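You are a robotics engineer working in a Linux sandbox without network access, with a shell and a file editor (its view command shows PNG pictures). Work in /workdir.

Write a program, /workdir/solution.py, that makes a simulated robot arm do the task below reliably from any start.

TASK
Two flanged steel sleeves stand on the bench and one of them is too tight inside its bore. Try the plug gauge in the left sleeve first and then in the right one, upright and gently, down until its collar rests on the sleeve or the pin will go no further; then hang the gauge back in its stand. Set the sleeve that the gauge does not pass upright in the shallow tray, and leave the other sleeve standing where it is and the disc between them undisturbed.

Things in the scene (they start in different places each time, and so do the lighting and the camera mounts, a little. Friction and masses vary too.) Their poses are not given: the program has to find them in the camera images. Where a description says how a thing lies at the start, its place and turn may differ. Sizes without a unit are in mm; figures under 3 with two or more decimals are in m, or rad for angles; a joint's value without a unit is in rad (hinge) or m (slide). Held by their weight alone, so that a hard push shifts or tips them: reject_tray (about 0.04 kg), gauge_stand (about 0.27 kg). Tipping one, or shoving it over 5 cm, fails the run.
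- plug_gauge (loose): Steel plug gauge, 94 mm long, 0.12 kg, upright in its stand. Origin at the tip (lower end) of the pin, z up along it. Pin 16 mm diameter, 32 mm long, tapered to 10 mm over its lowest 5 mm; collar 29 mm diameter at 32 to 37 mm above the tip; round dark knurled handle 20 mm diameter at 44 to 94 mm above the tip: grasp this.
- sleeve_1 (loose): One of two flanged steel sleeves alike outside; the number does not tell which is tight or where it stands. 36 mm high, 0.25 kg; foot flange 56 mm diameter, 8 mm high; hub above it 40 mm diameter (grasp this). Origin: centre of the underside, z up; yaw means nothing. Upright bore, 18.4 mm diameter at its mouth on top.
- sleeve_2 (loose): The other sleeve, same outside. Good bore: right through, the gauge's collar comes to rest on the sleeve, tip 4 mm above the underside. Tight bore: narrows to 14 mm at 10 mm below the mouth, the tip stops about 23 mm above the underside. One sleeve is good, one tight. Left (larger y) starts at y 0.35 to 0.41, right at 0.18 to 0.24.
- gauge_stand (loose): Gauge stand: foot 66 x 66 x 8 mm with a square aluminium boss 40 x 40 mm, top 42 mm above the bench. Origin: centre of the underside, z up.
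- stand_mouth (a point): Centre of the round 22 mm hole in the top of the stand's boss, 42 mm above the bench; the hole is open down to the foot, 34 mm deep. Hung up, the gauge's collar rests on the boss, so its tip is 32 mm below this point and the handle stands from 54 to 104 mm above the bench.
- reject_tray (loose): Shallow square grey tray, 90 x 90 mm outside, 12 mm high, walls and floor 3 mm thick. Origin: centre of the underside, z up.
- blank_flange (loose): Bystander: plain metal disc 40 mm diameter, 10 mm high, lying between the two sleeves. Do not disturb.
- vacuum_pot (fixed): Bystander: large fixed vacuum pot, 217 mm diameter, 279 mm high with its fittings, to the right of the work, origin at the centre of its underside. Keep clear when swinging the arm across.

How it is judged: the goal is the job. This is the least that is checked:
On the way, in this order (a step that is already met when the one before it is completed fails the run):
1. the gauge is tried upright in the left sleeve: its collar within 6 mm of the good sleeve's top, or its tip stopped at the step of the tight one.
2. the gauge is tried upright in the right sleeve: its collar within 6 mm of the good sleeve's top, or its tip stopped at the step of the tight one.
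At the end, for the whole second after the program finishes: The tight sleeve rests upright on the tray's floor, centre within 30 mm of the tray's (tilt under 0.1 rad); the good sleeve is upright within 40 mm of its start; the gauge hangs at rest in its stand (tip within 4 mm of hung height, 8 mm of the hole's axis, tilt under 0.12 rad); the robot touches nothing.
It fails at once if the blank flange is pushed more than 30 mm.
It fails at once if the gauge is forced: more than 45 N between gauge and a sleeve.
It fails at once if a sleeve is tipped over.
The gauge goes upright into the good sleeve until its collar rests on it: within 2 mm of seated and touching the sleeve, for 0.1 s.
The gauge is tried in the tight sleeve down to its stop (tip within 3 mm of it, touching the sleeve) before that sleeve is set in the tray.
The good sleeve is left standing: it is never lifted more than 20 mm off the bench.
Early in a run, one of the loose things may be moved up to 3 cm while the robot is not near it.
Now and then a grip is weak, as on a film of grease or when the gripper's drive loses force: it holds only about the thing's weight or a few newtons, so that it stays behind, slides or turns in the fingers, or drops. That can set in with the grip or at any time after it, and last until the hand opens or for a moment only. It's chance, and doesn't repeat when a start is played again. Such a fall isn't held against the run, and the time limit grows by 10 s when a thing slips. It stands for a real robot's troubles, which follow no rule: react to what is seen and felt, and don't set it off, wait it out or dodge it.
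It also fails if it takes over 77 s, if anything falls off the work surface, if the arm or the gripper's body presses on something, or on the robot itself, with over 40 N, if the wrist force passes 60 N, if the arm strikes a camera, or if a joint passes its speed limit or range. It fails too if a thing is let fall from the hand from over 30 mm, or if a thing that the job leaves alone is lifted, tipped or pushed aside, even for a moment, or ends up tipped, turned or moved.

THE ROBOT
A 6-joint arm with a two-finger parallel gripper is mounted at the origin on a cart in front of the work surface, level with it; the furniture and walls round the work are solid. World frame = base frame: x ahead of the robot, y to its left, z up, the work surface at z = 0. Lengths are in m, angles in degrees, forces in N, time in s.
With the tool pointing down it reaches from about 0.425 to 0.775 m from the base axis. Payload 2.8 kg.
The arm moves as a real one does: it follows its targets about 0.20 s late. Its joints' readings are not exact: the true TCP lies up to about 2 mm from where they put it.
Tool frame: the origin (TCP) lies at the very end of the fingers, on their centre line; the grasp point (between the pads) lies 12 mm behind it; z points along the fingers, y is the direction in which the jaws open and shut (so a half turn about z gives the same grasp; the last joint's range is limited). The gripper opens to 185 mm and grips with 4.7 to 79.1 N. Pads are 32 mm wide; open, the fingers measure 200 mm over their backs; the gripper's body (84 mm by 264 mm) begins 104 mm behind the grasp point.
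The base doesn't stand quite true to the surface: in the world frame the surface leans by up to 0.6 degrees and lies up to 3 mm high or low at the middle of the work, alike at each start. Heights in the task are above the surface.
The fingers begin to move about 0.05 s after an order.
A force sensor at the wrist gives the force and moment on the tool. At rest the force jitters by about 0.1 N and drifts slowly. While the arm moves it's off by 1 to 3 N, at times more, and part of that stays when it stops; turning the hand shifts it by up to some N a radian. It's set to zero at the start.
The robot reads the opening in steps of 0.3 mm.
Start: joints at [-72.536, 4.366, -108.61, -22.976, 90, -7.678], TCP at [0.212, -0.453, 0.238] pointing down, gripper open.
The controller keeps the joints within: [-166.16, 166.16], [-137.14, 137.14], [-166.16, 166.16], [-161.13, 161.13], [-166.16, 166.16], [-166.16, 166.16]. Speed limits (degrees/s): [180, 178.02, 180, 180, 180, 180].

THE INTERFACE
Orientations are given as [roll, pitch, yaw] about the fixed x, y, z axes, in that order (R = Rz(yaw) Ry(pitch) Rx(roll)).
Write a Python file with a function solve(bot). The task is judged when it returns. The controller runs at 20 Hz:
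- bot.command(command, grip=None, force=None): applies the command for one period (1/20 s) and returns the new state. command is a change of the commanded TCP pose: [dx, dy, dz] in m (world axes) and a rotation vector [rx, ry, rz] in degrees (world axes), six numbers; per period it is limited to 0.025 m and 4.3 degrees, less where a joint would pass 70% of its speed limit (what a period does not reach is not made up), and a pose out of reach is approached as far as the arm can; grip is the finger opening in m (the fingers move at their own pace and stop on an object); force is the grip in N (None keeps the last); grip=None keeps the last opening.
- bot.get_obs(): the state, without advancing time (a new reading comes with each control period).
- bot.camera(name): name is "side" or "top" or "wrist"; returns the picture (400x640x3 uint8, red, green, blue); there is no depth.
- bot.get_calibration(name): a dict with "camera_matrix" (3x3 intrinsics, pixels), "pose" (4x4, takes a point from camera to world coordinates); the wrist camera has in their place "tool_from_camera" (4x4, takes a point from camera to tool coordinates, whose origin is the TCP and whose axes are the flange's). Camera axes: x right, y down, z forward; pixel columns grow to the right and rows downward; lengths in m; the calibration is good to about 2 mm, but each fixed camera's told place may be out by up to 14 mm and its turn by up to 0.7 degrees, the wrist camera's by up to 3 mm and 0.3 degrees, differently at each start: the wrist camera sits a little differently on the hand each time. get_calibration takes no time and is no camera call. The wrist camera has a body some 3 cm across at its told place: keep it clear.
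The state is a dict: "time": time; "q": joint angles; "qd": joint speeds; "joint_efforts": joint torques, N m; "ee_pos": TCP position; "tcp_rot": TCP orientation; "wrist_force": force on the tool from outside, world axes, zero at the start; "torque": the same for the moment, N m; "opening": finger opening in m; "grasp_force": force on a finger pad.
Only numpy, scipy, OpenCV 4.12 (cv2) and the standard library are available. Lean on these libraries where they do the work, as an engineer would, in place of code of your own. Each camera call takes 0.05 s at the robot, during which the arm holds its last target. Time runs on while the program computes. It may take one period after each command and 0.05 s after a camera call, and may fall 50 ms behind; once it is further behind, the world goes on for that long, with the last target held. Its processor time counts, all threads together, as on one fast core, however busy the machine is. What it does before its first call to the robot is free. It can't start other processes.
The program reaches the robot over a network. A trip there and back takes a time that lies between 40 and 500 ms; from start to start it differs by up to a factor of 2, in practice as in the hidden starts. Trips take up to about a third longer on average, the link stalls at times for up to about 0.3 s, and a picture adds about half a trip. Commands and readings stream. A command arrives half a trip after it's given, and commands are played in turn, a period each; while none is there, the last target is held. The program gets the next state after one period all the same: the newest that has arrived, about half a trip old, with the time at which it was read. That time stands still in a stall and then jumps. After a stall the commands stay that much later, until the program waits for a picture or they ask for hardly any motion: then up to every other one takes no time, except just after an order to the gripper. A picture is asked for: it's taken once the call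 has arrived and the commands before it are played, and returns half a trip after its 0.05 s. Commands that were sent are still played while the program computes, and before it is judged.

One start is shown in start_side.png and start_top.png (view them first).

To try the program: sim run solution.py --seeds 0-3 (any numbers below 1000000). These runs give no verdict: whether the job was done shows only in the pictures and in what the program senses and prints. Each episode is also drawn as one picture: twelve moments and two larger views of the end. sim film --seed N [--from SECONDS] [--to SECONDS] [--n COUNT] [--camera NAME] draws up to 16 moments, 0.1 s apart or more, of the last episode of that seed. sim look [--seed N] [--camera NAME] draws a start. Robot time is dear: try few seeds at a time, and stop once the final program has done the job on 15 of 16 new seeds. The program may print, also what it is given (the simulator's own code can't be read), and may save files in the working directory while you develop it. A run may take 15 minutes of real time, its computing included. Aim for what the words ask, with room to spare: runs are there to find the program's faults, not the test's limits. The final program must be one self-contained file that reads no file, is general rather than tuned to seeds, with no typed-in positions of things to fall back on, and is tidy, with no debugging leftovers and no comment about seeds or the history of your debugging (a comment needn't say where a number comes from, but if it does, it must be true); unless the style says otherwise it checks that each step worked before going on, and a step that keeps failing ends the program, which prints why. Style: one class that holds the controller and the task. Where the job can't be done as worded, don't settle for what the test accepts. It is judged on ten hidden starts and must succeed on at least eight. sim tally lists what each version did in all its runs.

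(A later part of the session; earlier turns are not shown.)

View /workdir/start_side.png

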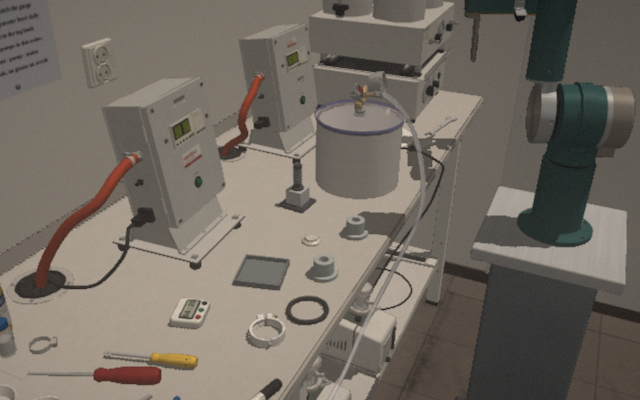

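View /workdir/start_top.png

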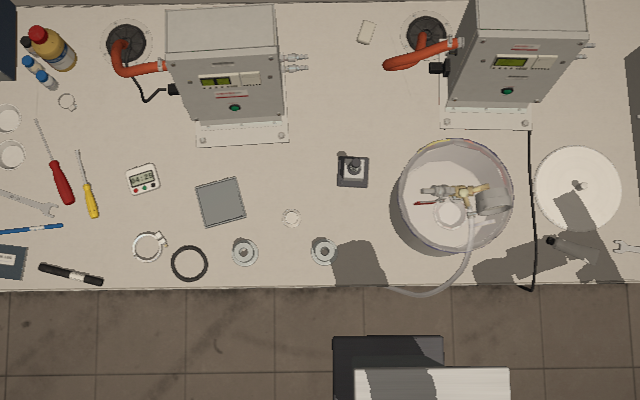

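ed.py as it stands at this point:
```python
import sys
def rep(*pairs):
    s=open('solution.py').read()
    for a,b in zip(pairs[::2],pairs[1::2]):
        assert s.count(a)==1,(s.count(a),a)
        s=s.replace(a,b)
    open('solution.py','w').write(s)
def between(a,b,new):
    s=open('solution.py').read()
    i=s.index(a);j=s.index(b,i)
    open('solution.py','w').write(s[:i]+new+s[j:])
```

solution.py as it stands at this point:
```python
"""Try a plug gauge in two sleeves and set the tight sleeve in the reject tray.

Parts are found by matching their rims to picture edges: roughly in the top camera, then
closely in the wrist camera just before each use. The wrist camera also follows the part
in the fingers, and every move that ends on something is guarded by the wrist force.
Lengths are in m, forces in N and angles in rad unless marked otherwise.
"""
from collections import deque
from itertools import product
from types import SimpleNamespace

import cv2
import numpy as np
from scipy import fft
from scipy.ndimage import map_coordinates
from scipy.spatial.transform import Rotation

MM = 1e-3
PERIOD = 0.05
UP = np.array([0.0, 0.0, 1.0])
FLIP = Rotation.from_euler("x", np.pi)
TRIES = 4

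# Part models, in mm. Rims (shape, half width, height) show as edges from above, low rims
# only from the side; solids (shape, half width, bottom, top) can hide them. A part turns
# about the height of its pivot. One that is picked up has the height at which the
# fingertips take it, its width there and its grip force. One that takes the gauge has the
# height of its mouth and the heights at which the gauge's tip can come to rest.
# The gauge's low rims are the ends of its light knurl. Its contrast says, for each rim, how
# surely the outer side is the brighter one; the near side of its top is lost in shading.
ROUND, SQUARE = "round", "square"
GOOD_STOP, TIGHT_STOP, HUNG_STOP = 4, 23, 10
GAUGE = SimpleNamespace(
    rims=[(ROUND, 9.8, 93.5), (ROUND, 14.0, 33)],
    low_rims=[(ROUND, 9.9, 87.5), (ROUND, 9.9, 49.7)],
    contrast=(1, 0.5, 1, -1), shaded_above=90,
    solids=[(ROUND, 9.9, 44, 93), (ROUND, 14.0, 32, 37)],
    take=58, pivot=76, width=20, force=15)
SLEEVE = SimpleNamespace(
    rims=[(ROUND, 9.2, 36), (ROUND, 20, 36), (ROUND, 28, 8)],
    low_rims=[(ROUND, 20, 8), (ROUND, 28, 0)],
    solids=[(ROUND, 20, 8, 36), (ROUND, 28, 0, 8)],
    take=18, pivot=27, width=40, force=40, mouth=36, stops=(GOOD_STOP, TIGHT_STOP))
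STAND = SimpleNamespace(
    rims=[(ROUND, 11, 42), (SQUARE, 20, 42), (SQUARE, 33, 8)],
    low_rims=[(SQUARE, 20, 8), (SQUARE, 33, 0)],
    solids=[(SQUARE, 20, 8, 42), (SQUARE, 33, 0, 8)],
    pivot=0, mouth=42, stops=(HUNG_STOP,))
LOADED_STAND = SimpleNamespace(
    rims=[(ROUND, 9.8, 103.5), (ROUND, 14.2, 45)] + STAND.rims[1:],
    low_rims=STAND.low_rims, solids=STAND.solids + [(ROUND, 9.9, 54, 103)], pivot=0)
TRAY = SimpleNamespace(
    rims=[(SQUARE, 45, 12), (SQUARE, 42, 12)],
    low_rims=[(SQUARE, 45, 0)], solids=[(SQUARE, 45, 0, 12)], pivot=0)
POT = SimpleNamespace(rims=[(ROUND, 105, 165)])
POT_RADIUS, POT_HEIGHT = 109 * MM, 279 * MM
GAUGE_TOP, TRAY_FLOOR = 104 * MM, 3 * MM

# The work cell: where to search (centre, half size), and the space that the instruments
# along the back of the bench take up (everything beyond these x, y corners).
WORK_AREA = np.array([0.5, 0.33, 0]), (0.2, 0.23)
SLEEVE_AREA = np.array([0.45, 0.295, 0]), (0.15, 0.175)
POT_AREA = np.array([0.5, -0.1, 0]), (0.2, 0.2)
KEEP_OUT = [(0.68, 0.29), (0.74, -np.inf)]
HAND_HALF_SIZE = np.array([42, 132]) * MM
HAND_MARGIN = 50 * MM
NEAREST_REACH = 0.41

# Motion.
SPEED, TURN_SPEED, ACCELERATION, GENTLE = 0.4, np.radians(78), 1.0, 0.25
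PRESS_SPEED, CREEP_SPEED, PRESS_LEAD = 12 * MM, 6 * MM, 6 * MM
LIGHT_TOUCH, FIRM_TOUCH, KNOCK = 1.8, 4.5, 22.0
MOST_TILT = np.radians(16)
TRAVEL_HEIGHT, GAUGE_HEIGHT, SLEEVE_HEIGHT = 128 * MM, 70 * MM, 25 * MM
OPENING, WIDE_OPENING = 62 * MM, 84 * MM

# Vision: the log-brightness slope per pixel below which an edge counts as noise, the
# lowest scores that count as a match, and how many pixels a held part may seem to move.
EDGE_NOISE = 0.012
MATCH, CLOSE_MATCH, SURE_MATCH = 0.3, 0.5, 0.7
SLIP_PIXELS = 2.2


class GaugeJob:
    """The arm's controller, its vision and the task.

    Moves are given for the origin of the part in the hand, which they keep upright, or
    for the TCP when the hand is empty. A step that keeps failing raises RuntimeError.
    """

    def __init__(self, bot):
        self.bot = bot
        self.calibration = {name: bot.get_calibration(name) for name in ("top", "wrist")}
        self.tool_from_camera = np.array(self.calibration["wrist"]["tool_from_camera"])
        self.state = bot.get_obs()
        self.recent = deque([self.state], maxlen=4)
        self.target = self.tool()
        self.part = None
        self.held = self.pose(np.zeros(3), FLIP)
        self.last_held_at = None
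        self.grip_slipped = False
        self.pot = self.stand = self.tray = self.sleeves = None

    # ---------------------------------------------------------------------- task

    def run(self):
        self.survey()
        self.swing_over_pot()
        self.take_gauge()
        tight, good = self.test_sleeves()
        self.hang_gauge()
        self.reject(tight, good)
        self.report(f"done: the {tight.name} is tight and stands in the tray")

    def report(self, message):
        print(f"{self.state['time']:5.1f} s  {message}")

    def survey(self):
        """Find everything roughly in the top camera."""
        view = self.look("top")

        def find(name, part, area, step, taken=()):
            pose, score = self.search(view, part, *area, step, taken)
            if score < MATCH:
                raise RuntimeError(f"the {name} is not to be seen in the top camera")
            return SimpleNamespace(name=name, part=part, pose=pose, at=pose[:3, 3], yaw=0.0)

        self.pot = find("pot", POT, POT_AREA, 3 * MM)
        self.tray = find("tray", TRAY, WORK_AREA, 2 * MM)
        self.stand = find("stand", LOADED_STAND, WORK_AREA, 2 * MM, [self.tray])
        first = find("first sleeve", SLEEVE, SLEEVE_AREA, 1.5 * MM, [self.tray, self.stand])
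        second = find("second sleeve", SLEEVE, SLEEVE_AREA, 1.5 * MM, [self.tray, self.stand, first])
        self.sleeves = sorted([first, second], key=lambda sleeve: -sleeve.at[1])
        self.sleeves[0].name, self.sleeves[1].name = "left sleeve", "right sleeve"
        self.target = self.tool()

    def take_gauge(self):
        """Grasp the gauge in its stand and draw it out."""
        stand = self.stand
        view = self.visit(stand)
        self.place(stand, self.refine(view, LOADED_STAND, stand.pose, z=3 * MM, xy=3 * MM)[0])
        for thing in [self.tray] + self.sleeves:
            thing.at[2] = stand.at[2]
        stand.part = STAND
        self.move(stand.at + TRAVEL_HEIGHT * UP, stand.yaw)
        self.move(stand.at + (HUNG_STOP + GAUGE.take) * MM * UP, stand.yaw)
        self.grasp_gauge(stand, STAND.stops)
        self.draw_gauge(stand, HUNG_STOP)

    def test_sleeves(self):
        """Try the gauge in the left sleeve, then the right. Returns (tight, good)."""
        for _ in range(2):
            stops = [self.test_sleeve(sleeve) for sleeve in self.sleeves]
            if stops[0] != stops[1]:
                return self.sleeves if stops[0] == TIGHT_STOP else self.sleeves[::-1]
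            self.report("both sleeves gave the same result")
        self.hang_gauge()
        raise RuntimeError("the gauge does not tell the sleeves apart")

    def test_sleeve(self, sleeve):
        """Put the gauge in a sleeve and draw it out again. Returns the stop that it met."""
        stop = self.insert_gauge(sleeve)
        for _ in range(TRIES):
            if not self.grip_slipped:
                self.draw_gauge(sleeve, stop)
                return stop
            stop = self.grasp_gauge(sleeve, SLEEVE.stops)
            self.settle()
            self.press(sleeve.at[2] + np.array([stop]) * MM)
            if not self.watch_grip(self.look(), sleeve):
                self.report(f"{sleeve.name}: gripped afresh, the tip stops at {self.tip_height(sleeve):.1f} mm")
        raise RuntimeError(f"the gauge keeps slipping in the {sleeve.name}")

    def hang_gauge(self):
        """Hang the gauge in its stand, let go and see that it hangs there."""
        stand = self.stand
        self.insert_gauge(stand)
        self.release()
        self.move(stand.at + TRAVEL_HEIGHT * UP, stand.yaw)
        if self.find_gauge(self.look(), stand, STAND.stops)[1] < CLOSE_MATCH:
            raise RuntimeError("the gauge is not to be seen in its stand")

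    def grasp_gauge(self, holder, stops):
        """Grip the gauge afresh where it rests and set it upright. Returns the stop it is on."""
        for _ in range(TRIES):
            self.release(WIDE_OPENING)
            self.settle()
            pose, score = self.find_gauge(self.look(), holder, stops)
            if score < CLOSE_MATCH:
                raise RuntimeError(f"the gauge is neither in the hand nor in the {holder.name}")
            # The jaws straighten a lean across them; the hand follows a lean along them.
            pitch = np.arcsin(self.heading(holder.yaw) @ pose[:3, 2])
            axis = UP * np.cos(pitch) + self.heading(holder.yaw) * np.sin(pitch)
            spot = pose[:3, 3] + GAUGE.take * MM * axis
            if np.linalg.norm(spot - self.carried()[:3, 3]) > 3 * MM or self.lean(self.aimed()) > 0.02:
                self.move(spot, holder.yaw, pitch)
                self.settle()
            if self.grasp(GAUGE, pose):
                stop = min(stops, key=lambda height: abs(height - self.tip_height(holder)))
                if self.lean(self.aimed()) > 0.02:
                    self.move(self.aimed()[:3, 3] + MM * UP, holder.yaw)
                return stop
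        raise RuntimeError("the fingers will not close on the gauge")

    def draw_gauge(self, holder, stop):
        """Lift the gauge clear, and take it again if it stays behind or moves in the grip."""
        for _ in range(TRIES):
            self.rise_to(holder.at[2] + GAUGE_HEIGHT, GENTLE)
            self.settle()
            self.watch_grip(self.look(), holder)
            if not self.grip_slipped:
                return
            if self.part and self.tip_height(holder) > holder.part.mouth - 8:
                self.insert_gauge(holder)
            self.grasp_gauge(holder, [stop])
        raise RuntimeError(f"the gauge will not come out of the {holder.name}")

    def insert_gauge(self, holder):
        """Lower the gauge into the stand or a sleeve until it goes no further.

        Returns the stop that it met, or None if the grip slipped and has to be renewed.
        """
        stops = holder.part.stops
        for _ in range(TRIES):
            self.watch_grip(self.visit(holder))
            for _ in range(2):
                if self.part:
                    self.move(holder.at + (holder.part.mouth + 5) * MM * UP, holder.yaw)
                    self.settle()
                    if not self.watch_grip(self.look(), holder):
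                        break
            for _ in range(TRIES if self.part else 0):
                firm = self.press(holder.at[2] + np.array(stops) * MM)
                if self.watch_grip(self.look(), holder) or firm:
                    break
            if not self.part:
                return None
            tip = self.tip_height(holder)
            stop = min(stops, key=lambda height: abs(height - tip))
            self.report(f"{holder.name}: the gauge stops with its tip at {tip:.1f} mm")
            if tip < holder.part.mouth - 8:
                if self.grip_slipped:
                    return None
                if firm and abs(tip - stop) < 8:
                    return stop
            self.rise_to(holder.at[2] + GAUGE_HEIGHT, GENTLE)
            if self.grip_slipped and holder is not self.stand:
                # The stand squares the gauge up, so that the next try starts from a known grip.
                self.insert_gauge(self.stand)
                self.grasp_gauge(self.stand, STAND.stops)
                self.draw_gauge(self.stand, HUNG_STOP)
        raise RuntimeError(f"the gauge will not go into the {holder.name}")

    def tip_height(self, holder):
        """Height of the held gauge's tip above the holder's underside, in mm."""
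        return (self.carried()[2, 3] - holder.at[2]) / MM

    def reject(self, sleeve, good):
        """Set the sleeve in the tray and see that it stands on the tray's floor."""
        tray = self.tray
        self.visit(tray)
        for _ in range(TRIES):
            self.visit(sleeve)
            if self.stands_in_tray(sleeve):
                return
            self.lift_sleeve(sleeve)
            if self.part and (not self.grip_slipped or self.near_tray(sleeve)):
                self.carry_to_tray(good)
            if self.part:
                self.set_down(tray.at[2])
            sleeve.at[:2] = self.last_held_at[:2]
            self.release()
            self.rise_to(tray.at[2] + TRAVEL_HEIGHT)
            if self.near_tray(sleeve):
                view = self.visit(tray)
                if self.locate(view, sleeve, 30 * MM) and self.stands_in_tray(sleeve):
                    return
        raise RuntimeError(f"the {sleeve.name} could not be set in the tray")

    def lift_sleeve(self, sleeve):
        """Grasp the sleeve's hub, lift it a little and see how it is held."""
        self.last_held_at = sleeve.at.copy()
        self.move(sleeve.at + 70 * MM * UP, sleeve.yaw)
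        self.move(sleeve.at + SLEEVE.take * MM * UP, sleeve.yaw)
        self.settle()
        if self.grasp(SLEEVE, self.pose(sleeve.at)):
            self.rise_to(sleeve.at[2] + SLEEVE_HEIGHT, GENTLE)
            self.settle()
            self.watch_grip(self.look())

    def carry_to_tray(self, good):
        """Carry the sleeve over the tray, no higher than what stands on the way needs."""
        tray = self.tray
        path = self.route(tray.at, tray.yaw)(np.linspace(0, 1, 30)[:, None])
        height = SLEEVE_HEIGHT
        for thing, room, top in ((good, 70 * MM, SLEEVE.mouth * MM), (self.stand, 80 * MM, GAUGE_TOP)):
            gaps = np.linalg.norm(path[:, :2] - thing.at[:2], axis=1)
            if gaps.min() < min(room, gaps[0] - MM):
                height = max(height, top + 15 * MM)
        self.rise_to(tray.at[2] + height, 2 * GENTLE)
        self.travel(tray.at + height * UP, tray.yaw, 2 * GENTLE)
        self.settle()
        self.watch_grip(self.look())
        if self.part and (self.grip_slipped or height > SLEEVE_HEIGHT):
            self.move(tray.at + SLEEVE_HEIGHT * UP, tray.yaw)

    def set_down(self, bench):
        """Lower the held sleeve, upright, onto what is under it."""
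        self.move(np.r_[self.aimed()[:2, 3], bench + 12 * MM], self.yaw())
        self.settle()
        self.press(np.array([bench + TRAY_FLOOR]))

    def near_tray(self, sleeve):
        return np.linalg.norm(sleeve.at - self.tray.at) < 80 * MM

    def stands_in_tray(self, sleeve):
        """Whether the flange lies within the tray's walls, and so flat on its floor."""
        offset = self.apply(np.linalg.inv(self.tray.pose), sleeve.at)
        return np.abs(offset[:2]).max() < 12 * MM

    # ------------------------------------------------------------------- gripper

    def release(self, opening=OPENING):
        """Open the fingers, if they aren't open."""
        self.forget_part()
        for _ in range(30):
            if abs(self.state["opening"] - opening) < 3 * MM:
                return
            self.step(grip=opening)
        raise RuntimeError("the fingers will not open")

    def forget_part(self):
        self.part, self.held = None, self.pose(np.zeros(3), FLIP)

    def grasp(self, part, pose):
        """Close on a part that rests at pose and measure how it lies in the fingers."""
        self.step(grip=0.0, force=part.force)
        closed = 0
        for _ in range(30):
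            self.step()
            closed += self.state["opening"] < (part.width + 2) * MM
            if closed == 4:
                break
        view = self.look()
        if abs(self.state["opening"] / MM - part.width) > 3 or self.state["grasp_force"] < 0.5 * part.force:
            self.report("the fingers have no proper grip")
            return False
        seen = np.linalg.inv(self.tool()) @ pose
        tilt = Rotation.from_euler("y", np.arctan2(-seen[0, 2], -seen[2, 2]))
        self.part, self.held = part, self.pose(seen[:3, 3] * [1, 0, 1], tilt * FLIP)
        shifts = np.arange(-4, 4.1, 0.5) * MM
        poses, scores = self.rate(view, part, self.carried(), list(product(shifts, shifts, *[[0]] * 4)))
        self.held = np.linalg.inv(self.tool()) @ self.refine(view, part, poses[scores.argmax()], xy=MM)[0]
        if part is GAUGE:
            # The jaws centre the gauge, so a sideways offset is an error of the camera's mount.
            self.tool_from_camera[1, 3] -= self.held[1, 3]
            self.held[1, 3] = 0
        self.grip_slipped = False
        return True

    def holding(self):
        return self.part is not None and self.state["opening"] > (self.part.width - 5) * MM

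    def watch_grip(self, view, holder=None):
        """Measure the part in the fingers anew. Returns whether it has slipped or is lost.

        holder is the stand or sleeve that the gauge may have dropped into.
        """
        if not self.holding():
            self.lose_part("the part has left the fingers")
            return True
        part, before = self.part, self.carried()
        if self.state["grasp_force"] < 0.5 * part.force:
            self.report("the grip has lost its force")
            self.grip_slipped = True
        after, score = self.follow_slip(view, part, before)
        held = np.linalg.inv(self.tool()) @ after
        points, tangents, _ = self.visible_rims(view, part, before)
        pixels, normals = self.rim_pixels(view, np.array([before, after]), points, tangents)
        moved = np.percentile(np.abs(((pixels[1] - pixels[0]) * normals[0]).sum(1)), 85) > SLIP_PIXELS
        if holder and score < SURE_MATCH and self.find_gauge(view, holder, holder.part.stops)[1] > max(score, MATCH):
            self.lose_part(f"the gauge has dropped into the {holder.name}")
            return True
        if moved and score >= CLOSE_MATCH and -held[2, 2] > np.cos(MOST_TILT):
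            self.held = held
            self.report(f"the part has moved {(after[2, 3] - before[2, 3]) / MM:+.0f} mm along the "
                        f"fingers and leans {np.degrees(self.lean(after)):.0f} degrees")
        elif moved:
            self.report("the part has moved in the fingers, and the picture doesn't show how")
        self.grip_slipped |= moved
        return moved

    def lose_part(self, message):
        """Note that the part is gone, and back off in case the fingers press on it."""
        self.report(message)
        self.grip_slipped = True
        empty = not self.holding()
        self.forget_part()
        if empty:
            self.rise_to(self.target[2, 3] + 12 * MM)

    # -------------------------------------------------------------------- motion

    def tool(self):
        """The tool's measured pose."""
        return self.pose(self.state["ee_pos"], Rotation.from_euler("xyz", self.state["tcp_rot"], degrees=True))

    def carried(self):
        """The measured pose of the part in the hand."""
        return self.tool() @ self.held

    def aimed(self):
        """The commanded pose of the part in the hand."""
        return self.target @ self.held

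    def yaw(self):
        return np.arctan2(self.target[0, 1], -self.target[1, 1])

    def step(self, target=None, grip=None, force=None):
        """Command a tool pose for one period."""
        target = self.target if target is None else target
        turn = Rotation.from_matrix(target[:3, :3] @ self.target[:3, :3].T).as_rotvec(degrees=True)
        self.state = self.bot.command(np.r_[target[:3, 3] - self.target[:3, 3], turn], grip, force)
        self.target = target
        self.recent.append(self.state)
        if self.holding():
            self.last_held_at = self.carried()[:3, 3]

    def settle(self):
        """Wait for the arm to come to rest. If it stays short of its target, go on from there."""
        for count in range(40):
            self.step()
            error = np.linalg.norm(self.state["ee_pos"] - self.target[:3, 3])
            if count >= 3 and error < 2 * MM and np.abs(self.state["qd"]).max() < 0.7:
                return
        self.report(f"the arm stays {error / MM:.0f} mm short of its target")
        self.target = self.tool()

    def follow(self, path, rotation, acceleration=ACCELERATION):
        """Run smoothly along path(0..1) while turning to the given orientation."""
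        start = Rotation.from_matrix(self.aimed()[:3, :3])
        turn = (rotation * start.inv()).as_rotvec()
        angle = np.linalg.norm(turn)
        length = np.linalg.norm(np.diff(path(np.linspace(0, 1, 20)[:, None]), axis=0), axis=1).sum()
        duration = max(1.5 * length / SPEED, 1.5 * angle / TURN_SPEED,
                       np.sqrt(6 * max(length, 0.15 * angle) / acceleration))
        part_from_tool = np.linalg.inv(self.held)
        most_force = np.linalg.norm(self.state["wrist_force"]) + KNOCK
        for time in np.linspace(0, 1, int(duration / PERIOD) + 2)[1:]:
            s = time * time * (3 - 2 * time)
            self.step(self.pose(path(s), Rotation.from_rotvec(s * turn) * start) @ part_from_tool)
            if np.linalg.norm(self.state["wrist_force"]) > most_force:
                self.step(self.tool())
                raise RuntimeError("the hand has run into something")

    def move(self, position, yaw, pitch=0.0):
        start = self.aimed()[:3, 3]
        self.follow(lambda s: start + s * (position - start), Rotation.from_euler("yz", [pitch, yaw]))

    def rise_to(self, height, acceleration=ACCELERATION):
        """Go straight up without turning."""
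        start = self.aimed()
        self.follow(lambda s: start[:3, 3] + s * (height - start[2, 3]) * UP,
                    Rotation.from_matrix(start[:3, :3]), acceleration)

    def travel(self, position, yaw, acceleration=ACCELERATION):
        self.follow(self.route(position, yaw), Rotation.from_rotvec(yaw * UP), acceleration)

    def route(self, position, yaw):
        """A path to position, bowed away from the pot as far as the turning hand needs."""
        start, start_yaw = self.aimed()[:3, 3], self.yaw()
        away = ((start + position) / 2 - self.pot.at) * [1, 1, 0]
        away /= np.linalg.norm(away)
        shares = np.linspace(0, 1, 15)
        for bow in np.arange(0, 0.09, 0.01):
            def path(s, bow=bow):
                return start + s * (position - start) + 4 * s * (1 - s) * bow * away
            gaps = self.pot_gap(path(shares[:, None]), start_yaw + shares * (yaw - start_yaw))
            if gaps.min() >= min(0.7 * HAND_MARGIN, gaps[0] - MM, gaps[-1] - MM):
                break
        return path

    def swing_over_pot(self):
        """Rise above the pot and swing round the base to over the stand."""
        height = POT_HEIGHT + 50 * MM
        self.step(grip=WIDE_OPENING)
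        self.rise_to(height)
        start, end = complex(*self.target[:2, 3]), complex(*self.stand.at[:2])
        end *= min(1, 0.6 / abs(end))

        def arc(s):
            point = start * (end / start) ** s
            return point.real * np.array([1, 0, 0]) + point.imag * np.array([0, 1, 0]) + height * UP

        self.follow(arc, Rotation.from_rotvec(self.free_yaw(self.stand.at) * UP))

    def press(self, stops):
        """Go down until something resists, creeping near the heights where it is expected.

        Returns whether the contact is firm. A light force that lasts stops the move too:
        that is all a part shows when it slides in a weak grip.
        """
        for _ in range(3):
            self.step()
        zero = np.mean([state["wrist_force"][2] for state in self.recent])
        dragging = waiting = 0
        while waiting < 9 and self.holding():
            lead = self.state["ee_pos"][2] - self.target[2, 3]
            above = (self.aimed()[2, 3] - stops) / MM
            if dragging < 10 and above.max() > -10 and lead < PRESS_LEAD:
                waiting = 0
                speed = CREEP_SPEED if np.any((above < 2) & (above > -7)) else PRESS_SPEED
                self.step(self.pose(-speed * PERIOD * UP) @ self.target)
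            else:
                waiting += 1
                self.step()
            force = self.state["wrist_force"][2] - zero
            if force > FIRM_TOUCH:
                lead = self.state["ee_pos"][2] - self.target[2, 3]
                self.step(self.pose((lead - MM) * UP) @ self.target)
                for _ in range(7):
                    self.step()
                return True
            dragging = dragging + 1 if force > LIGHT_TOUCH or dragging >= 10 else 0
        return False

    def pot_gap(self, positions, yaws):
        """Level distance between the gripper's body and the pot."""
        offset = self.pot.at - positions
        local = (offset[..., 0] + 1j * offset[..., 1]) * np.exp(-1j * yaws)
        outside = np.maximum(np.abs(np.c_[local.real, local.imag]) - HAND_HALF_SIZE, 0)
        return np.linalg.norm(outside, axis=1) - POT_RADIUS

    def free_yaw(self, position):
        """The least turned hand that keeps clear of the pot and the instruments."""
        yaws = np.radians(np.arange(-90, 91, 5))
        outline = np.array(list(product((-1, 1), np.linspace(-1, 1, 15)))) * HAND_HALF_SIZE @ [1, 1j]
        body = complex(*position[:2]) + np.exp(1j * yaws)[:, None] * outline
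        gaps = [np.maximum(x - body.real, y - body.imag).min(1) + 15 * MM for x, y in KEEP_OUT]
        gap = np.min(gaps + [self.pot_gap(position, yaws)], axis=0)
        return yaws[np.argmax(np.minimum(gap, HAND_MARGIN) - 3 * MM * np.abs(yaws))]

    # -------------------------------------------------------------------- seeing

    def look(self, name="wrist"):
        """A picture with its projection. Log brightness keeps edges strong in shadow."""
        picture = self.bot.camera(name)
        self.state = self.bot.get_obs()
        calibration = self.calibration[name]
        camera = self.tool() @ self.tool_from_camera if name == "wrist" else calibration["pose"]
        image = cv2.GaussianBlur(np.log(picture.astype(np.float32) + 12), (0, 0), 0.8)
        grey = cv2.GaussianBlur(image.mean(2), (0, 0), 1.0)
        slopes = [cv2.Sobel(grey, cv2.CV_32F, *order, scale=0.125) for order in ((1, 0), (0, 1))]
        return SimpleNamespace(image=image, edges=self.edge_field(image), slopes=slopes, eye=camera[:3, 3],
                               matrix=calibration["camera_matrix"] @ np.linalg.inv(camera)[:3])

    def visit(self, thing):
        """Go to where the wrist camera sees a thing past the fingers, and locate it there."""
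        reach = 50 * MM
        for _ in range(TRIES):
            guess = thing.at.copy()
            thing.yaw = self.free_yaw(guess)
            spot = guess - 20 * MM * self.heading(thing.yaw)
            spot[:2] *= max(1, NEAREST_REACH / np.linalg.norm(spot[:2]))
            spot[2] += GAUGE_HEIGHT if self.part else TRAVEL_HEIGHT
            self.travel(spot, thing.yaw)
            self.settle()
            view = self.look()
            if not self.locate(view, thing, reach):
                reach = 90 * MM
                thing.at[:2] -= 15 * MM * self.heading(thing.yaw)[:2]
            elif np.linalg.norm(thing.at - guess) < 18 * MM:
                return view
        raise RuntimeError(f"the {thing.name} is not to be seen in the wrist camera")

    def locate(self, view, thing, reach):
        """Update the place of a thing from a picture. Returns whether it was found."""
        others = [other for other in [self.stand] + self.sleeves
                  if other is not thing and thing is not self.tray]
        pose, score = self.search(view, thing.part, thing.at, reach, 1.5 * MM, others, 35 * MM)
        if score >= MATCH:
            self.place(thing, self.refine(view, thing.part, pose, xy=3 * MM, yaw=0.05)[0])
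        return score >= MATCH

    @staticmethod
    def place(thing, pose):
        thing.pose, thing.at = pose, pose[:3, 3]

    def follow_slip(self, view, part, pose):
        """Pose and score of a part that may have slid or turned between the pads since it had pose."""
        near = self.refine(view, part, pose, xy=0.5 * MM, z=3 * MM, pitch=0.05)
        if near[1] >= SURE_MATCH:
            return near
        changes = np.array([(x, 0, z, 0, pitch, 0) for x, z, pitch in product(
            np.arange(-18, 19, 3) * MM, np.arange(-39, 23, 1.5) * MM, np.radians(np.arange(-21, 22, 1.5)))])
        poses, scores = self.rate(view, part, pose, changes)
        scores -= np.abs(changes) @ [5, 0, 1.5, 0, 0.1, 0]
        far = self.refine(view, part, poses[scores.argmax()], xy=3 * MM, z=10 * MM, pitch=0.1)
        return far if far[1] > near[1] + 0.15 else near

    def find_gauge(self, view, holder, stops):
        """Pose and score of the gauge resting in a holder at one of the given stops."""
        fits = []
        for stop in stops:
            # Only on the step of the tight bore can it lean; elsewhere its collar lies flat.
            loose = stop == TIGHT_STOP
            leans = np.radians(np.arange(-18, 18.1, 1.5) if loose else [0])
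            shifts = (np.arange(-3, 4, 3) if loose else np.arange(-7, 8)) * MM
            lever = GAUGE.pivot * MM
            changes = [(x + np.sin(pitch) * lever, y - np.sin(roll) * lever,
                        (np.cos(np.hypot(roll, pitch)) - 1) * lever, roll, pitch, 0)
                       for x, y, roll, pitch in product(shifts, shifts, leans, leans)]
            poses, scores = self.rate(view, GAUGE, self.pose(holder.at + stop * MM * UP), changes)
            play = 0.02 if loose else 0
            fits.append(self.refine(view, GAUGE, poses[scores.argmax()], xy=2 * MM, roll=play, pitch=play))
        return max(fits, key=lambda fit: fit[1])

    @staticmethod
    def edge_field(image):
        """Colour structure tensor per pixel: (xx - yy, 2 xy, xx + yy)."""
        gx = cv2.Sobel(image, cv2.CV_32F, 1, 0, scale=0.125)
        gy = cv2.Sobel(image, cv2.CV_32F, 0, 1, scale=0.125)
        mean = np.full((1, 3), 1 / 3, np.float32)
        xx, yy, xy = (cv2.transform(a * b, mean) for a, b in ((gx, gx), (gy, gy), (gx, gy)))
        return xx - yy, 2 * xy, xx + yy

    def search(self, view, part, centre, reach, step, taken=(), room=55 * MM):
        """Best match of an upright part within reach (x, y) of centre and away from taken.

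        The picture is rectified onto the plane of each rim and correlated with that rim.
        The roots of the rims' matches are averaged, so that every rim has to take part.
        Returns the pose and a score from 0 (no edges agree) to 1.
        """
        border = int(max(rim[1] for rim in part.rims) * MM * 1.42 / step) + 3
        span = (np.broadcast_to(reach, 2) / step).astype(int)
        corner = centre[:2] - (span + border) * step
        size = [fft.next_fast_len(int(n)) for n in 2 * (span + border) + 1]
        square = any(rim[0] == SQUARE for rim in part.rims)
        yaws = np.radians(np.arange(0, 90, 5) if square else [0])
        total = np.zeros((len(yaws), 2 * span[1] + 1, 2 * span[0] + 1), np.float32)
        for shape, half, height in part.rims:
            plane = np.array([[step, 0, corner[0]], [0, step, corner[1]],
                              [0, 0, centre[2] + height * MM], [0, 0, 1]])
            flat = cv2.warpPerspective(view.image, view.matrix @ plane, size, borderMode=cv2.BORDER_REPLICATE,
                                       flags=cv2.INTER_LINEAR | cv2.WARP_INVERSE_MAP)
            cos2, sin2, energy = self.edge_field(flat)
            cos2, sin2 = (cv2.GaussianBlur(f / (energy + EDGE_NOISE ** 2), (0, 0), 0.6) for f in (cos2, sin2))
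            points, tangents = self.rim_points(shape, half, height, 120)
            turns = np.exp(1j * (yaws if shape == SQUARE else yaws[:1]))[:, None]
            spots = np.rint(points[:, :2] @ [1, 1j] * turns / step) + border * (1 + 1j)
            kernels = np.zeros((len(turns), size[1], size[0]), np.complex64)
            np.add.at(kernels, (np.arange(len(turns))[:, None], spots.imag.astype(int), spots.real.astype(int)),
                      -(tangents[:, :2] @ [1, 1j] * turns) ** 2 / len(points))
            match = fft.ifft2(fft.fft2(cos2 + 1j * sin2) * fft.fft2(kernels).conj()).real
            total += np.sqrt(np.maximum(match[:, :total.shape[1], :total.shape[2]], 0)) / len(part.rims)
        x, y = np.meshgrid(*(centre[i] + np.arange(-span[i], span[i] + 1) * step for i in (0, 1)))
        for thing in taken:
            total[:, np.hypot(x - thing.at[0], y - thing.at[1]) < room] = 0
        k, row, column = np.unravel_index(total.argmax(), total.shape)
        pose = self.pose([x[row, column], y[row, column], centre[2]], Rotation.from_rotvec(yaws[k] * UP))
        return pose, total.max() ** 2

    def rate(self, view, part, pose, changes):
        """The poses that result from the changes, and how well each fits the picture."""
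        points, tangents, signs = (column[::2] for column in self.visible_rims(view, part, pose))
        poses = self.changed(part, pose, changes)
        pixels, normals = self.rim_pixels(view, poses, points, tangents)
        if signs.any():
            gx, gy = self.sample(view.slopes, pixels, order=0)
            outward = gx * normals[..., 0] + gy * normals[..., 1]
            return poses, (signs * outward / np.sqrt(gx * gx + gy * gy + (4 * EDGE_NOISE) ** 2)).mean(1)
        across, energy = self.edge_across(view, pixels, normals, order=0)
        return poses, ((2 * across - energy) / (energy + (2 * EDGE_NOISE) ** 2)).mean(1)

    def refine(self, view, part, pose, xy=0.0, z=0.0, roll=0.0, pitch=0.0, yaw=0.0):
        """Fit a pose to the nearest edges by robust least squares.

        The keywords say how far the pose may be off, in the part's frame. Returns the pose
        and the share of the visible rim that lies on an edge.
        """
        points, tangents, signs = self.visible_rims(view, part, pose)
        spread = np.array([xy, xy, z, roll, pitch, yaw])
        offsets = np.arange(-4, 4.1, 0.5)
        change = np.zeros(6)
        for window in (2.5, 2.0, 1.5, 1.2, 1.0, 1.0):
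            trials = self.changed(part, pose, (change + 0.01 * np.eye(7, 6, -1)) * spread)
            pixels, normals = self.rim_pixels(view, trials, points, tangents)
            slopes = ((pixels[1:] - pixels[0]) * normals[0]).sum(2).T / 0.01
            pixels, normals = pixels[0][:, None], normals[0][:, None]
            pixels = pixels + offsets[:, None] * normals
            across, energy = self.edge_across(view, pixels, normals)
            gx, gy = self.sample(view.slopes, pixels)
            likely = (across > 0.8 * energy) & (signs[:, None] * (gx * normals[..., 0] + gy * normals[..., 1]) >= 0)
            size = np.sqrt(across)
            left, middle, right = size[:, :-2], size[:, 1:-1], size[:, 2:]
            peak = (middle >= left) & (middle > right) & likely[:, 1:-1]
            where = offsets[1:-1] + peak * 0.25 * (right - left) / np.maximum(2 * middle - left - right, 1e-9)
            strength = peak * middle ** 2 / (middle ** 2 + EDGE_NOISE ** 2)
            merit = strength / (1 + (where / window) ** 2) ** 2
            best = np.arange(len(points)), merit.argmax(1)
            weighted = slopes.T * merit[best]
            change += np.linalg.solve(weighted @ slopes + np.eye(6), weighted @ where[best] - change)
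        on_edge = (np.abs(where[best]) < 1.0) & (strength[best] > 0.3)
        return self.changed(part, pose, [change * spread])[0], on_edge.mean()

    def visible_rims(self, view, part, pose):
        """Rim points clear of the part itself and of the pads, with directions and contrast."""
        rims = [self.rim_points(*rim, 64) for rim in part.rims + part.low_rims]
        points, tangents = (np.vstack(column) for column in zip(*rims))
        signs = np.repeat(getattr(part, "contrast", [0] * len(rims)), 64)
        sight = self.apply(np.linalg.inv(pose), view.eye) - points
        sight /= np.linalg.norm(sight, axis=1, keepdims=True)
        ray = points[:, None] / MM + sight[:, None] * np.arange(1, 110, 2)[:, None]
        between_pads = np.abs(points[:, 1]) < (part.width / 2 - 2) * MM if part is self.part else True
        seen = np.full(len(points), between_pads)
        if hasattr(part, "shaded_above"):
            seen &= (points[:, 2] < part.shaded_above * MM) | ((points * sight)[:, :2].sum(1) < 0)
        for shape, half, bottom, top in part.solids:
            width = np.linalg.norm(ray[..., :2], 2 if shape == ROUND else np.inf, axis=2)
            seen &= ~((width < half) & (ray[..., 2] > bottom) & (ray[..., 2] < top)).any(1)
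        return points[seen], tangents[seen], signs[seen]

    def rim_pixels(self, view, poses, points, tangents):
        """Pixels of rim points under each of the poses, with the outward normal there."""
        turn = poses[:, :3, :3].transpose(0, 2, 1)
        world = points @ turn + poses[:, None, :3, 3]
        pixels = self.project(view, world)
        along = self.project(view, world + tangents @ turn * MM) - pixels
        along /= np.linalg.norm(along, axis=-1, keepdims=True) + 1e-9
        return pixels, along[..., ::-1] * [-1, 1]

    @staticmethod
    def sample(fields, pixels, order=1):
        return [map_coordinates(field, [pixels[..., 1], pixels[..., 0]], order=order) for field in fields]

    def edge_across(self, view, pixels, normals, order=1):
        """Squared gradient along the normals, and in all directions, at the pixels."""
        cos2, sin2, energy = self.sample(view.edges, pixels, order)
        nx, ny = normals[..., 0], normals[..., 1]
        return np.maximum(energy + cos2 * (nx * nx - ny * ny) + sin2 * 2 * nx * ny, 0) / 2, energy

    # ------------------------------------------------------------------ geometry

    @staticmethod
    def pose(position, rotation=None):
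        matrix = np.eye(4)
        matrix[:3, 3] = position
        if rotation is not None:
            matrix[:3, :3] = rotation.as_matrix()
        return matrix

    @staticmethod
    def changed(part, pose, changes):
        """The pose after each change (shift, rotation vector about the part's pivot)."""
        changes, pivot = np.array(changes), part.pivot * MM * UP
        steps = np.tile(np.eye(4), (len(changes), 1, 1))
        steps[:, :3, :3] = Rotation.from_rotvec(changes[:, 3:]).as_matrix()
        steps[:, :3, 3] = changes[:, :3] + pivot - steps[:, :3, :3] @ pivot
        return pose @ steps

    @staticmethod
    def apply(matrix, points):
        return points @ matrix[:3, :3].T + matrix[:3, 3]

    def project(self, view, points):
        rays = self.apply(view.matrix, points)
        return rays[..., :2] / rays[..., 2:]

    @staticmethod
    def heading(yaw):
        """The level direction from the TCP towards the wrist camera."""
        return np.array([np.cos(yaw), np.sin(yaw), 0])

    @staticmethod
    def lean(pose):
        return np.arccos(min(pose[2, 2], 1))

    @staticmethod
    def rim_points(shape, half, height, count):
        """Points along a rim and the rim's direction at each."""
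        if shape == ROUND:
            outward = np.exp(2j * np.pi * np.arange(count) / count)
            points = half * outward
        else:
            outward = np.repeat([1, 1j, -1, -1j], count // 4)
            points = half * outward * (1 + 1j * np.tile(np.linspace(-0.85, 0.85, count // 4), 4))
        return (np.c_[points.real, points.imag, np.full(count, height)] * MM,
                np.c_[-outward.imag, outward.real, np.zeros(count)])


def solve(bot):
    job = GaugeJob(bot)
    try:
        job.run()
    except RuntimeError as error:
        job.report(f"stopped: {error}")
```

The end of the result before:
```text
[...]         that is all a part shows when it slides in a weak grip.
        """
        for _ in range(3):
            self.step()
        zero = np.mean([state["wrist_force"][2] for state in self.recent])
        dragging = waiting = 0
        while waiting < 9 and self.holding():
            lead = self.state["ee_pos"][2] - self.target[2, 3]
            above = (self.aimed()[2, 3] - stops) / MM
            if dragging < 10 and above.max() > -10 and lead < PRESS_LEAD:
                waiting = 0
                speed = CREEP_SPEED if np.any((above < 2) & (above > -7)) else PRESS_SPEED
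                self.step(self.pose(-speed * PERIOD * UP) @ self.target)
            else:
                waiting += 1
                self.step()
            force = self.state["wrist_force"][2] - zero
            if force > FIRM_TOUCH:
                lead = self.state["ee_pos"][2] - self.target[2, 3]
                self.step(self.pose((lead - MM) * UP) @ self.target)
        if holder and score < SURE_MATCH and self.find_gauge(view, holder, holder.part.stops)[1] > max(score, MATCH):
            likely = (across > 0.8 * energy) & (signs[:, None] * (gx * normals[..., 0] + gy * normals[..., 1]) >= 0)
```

```bash
cd /workdir; python3 - <<'E'
from ed import *
rep('''        if holder and score < SURE_MATCH and self.find_gauge(view, holder, holder.part.stops)[1] > max(score, MATCH):
''','''        doubtful = score < (SURE_MATCH if moved else CLOSE_MATCH)
        if holder and doubtful and self.find_gauge(view, holder, holder.part.stops)[1] > max(score, MATCH):
''','''            likely = (across > 0.8 * energy) & (signs[:, None] * (gx * normals[..., 0] + gy * normals[..., 1]) >= 0)
''','''            outward = gx * normals[..., 0] + gy * normals[..., 1]
            likely = (across > 0.8 * energy) & (signs[:, None] * outward >= 0)
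''')
E
sim run solution.py --seeds 100-107
```

```text
seed 100: ran (58.13 s, 0.17 s of it while the program computed)
  peaks (forces smoothed over 0.04 s; joint_speed as a share of its limit): {'wrist_N': 15.48, 'joint_speed': 0.38}
  printed:
     19.1 s  left sleeve: the gauge stops with its tip at 20.0 mm
     30.6 s  right sleeve: the gauge stops with its tip at 3.2 mm
     40.2 s  stand: the gauge stops with its tip at 9.9 mm
     56.8 s  done: the left sleeve is tight and stands in the tray
seed 101: ran (54.0 s, 0.25 s of it while the program computed)
  peaks (forces smoothed over 0.04 s; joint_speed as a share of its limit): {'wrist_N': 11.5, 'joint_speed': 0.5}
  printed:
     19.3 s  left sleeve: the gauge stops with its tip at 4.1 mm
     27.9 s  right sleeve: the gauge stops with its tip at 22.5 mm
     36.9 s  stand: the gauge stops with its tip at 9.9 mm
     52.7 s  done: the right sleeve is tight and stands in the tray
seed 102: ran (53.65 s, 0.26 s of it while the program computed)
  peaks (forces smoothed over 0.04 s; joint_speed as a share of its limit): {'wrist_N': 11.09, 'joint_speed': 0.33}
  printed:
     18.4 s  left sleeve: the gauge stops with its tip at 21.6 mm
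     27.6 s  right sleeve: the gauge stops with its tip at 4.9 mm
     36.7 s  stand: the gauge stops with its tip at 9.9 mm
     52.3 s  done: the left sleeve is tight and stands in the tray
seed 103: ran (57.18 s, 0.27 s of it while the program computed)
  peaks (forces smoothed over 0.04 s; joint_speed as a share of its limit): {'wrist_N': 17.96, 'joint_speed': 0.49}
  printed:
     21.4 s  left sleeve: the gauge stops with its tip at 2.4 mm
     30.1 s  right sleeve: the gauge stops with its tip at 20.7 mm
     39.5 s  stand: the gauge stops with its tip at 9.8 mm
     55.9 s  done: the right sleeve is tight and stands in the tray
seed 104: ran (52.48 s, 0.63 s of it while the program computed)
  peaks (forces smoothed over 0.04 s; joint_speed as a share of its limit): {'wrist_N': 11.61, 'joint_speed': 0.51}
  printed:
     16.9 s  left sleeve: the gauge stops with its tip at 20.2 mm
     26.4 s  right sleeve: the gauge stops with its tip at 3.4 mm
     35.9 s  stand: the gauge stops with its tip at 9.9 mm
     51.2 s  done: the left sleeve is tight and stands in the tray
seed 105: ran (59.45 s, 0.21 s of it while the program computed)
  peaks (forces smoothed over 0.04 s; joint_speed as a share of its limit): {'wrist_N': 14.79, 'joint_speed': 0.49}
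  printed:
     19.5 s  left sleeve: the gauge stops with its tip at 21.0 mm
     31.0 s  right sleeve: the gauge stops with its tip at 5.0 mm
     40.6 s  stand: the gauge stops with its tip at 9.8 mm
     58.1 s  done: the left sleeve is tight and stands in the tray
seed 106: ran (67.66 s, 0.78 s of it while the program computed)
  peaks (forces smoothed over 0.04 s; joint_speed as a share of its limit): {'wrist_N': 13.6, 'joint_speed': 0.44}
  printed:
     11.2 s  the part has moved -11 mm along the fingers and leans 0 degrees
     18.0 s  stand: the gauge stops with its tip at 10.7 mm
     30.1 s  left sleeve: the gauge stops with its tip at 3.5 mm
     38.4 s  right sleeve: the gauge stops with its tip at 22.8 mm
     48.0 s  stand: the gauge stops with its tip at 9.8 mm
     66.3 s  done: the right sleeve is tight and stands in the tray
seed 107: ran (55.78 s, 0.23 s of it while the program computed)
  peaks (forces smoothed over 0.04 s; joint_speed as a share of its limit): {'wrist_N': 12.34, 'joint_speed': 0.56}
  printed:
     17.2 s  left sleeve: the gauge stops with its tip at 20.1 mm
     27.5 s  right sleeve: the gauge stops with its tip at 3.6 mm
     38.5 s  stand: the gauge stops with its tip at 9.9 mm
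     54.4 s  done: the left sleeve is tight and stands in the tray
seed 100 drawn, picture: /workdir/pics/film_33_100.png
seed 101 drawn, picture: /workdir/pics/film_33_101.png
seed 102 drawn, picture: /workdir/pics/film_33_102.png
seed 103 drawn, picture: /workdir/pics/film_33_103.png
seed 104 drawn, picture: /workdir/pics/film_33_104.png
seed 105 drawn, picture: /workdir/pics/film_33_105.png
seed 106 drawn, picture: /workdir/pics/film_33_106.png
seed 107 drawn, picture: /workdir/pics/film_33_107.png
8 run
```

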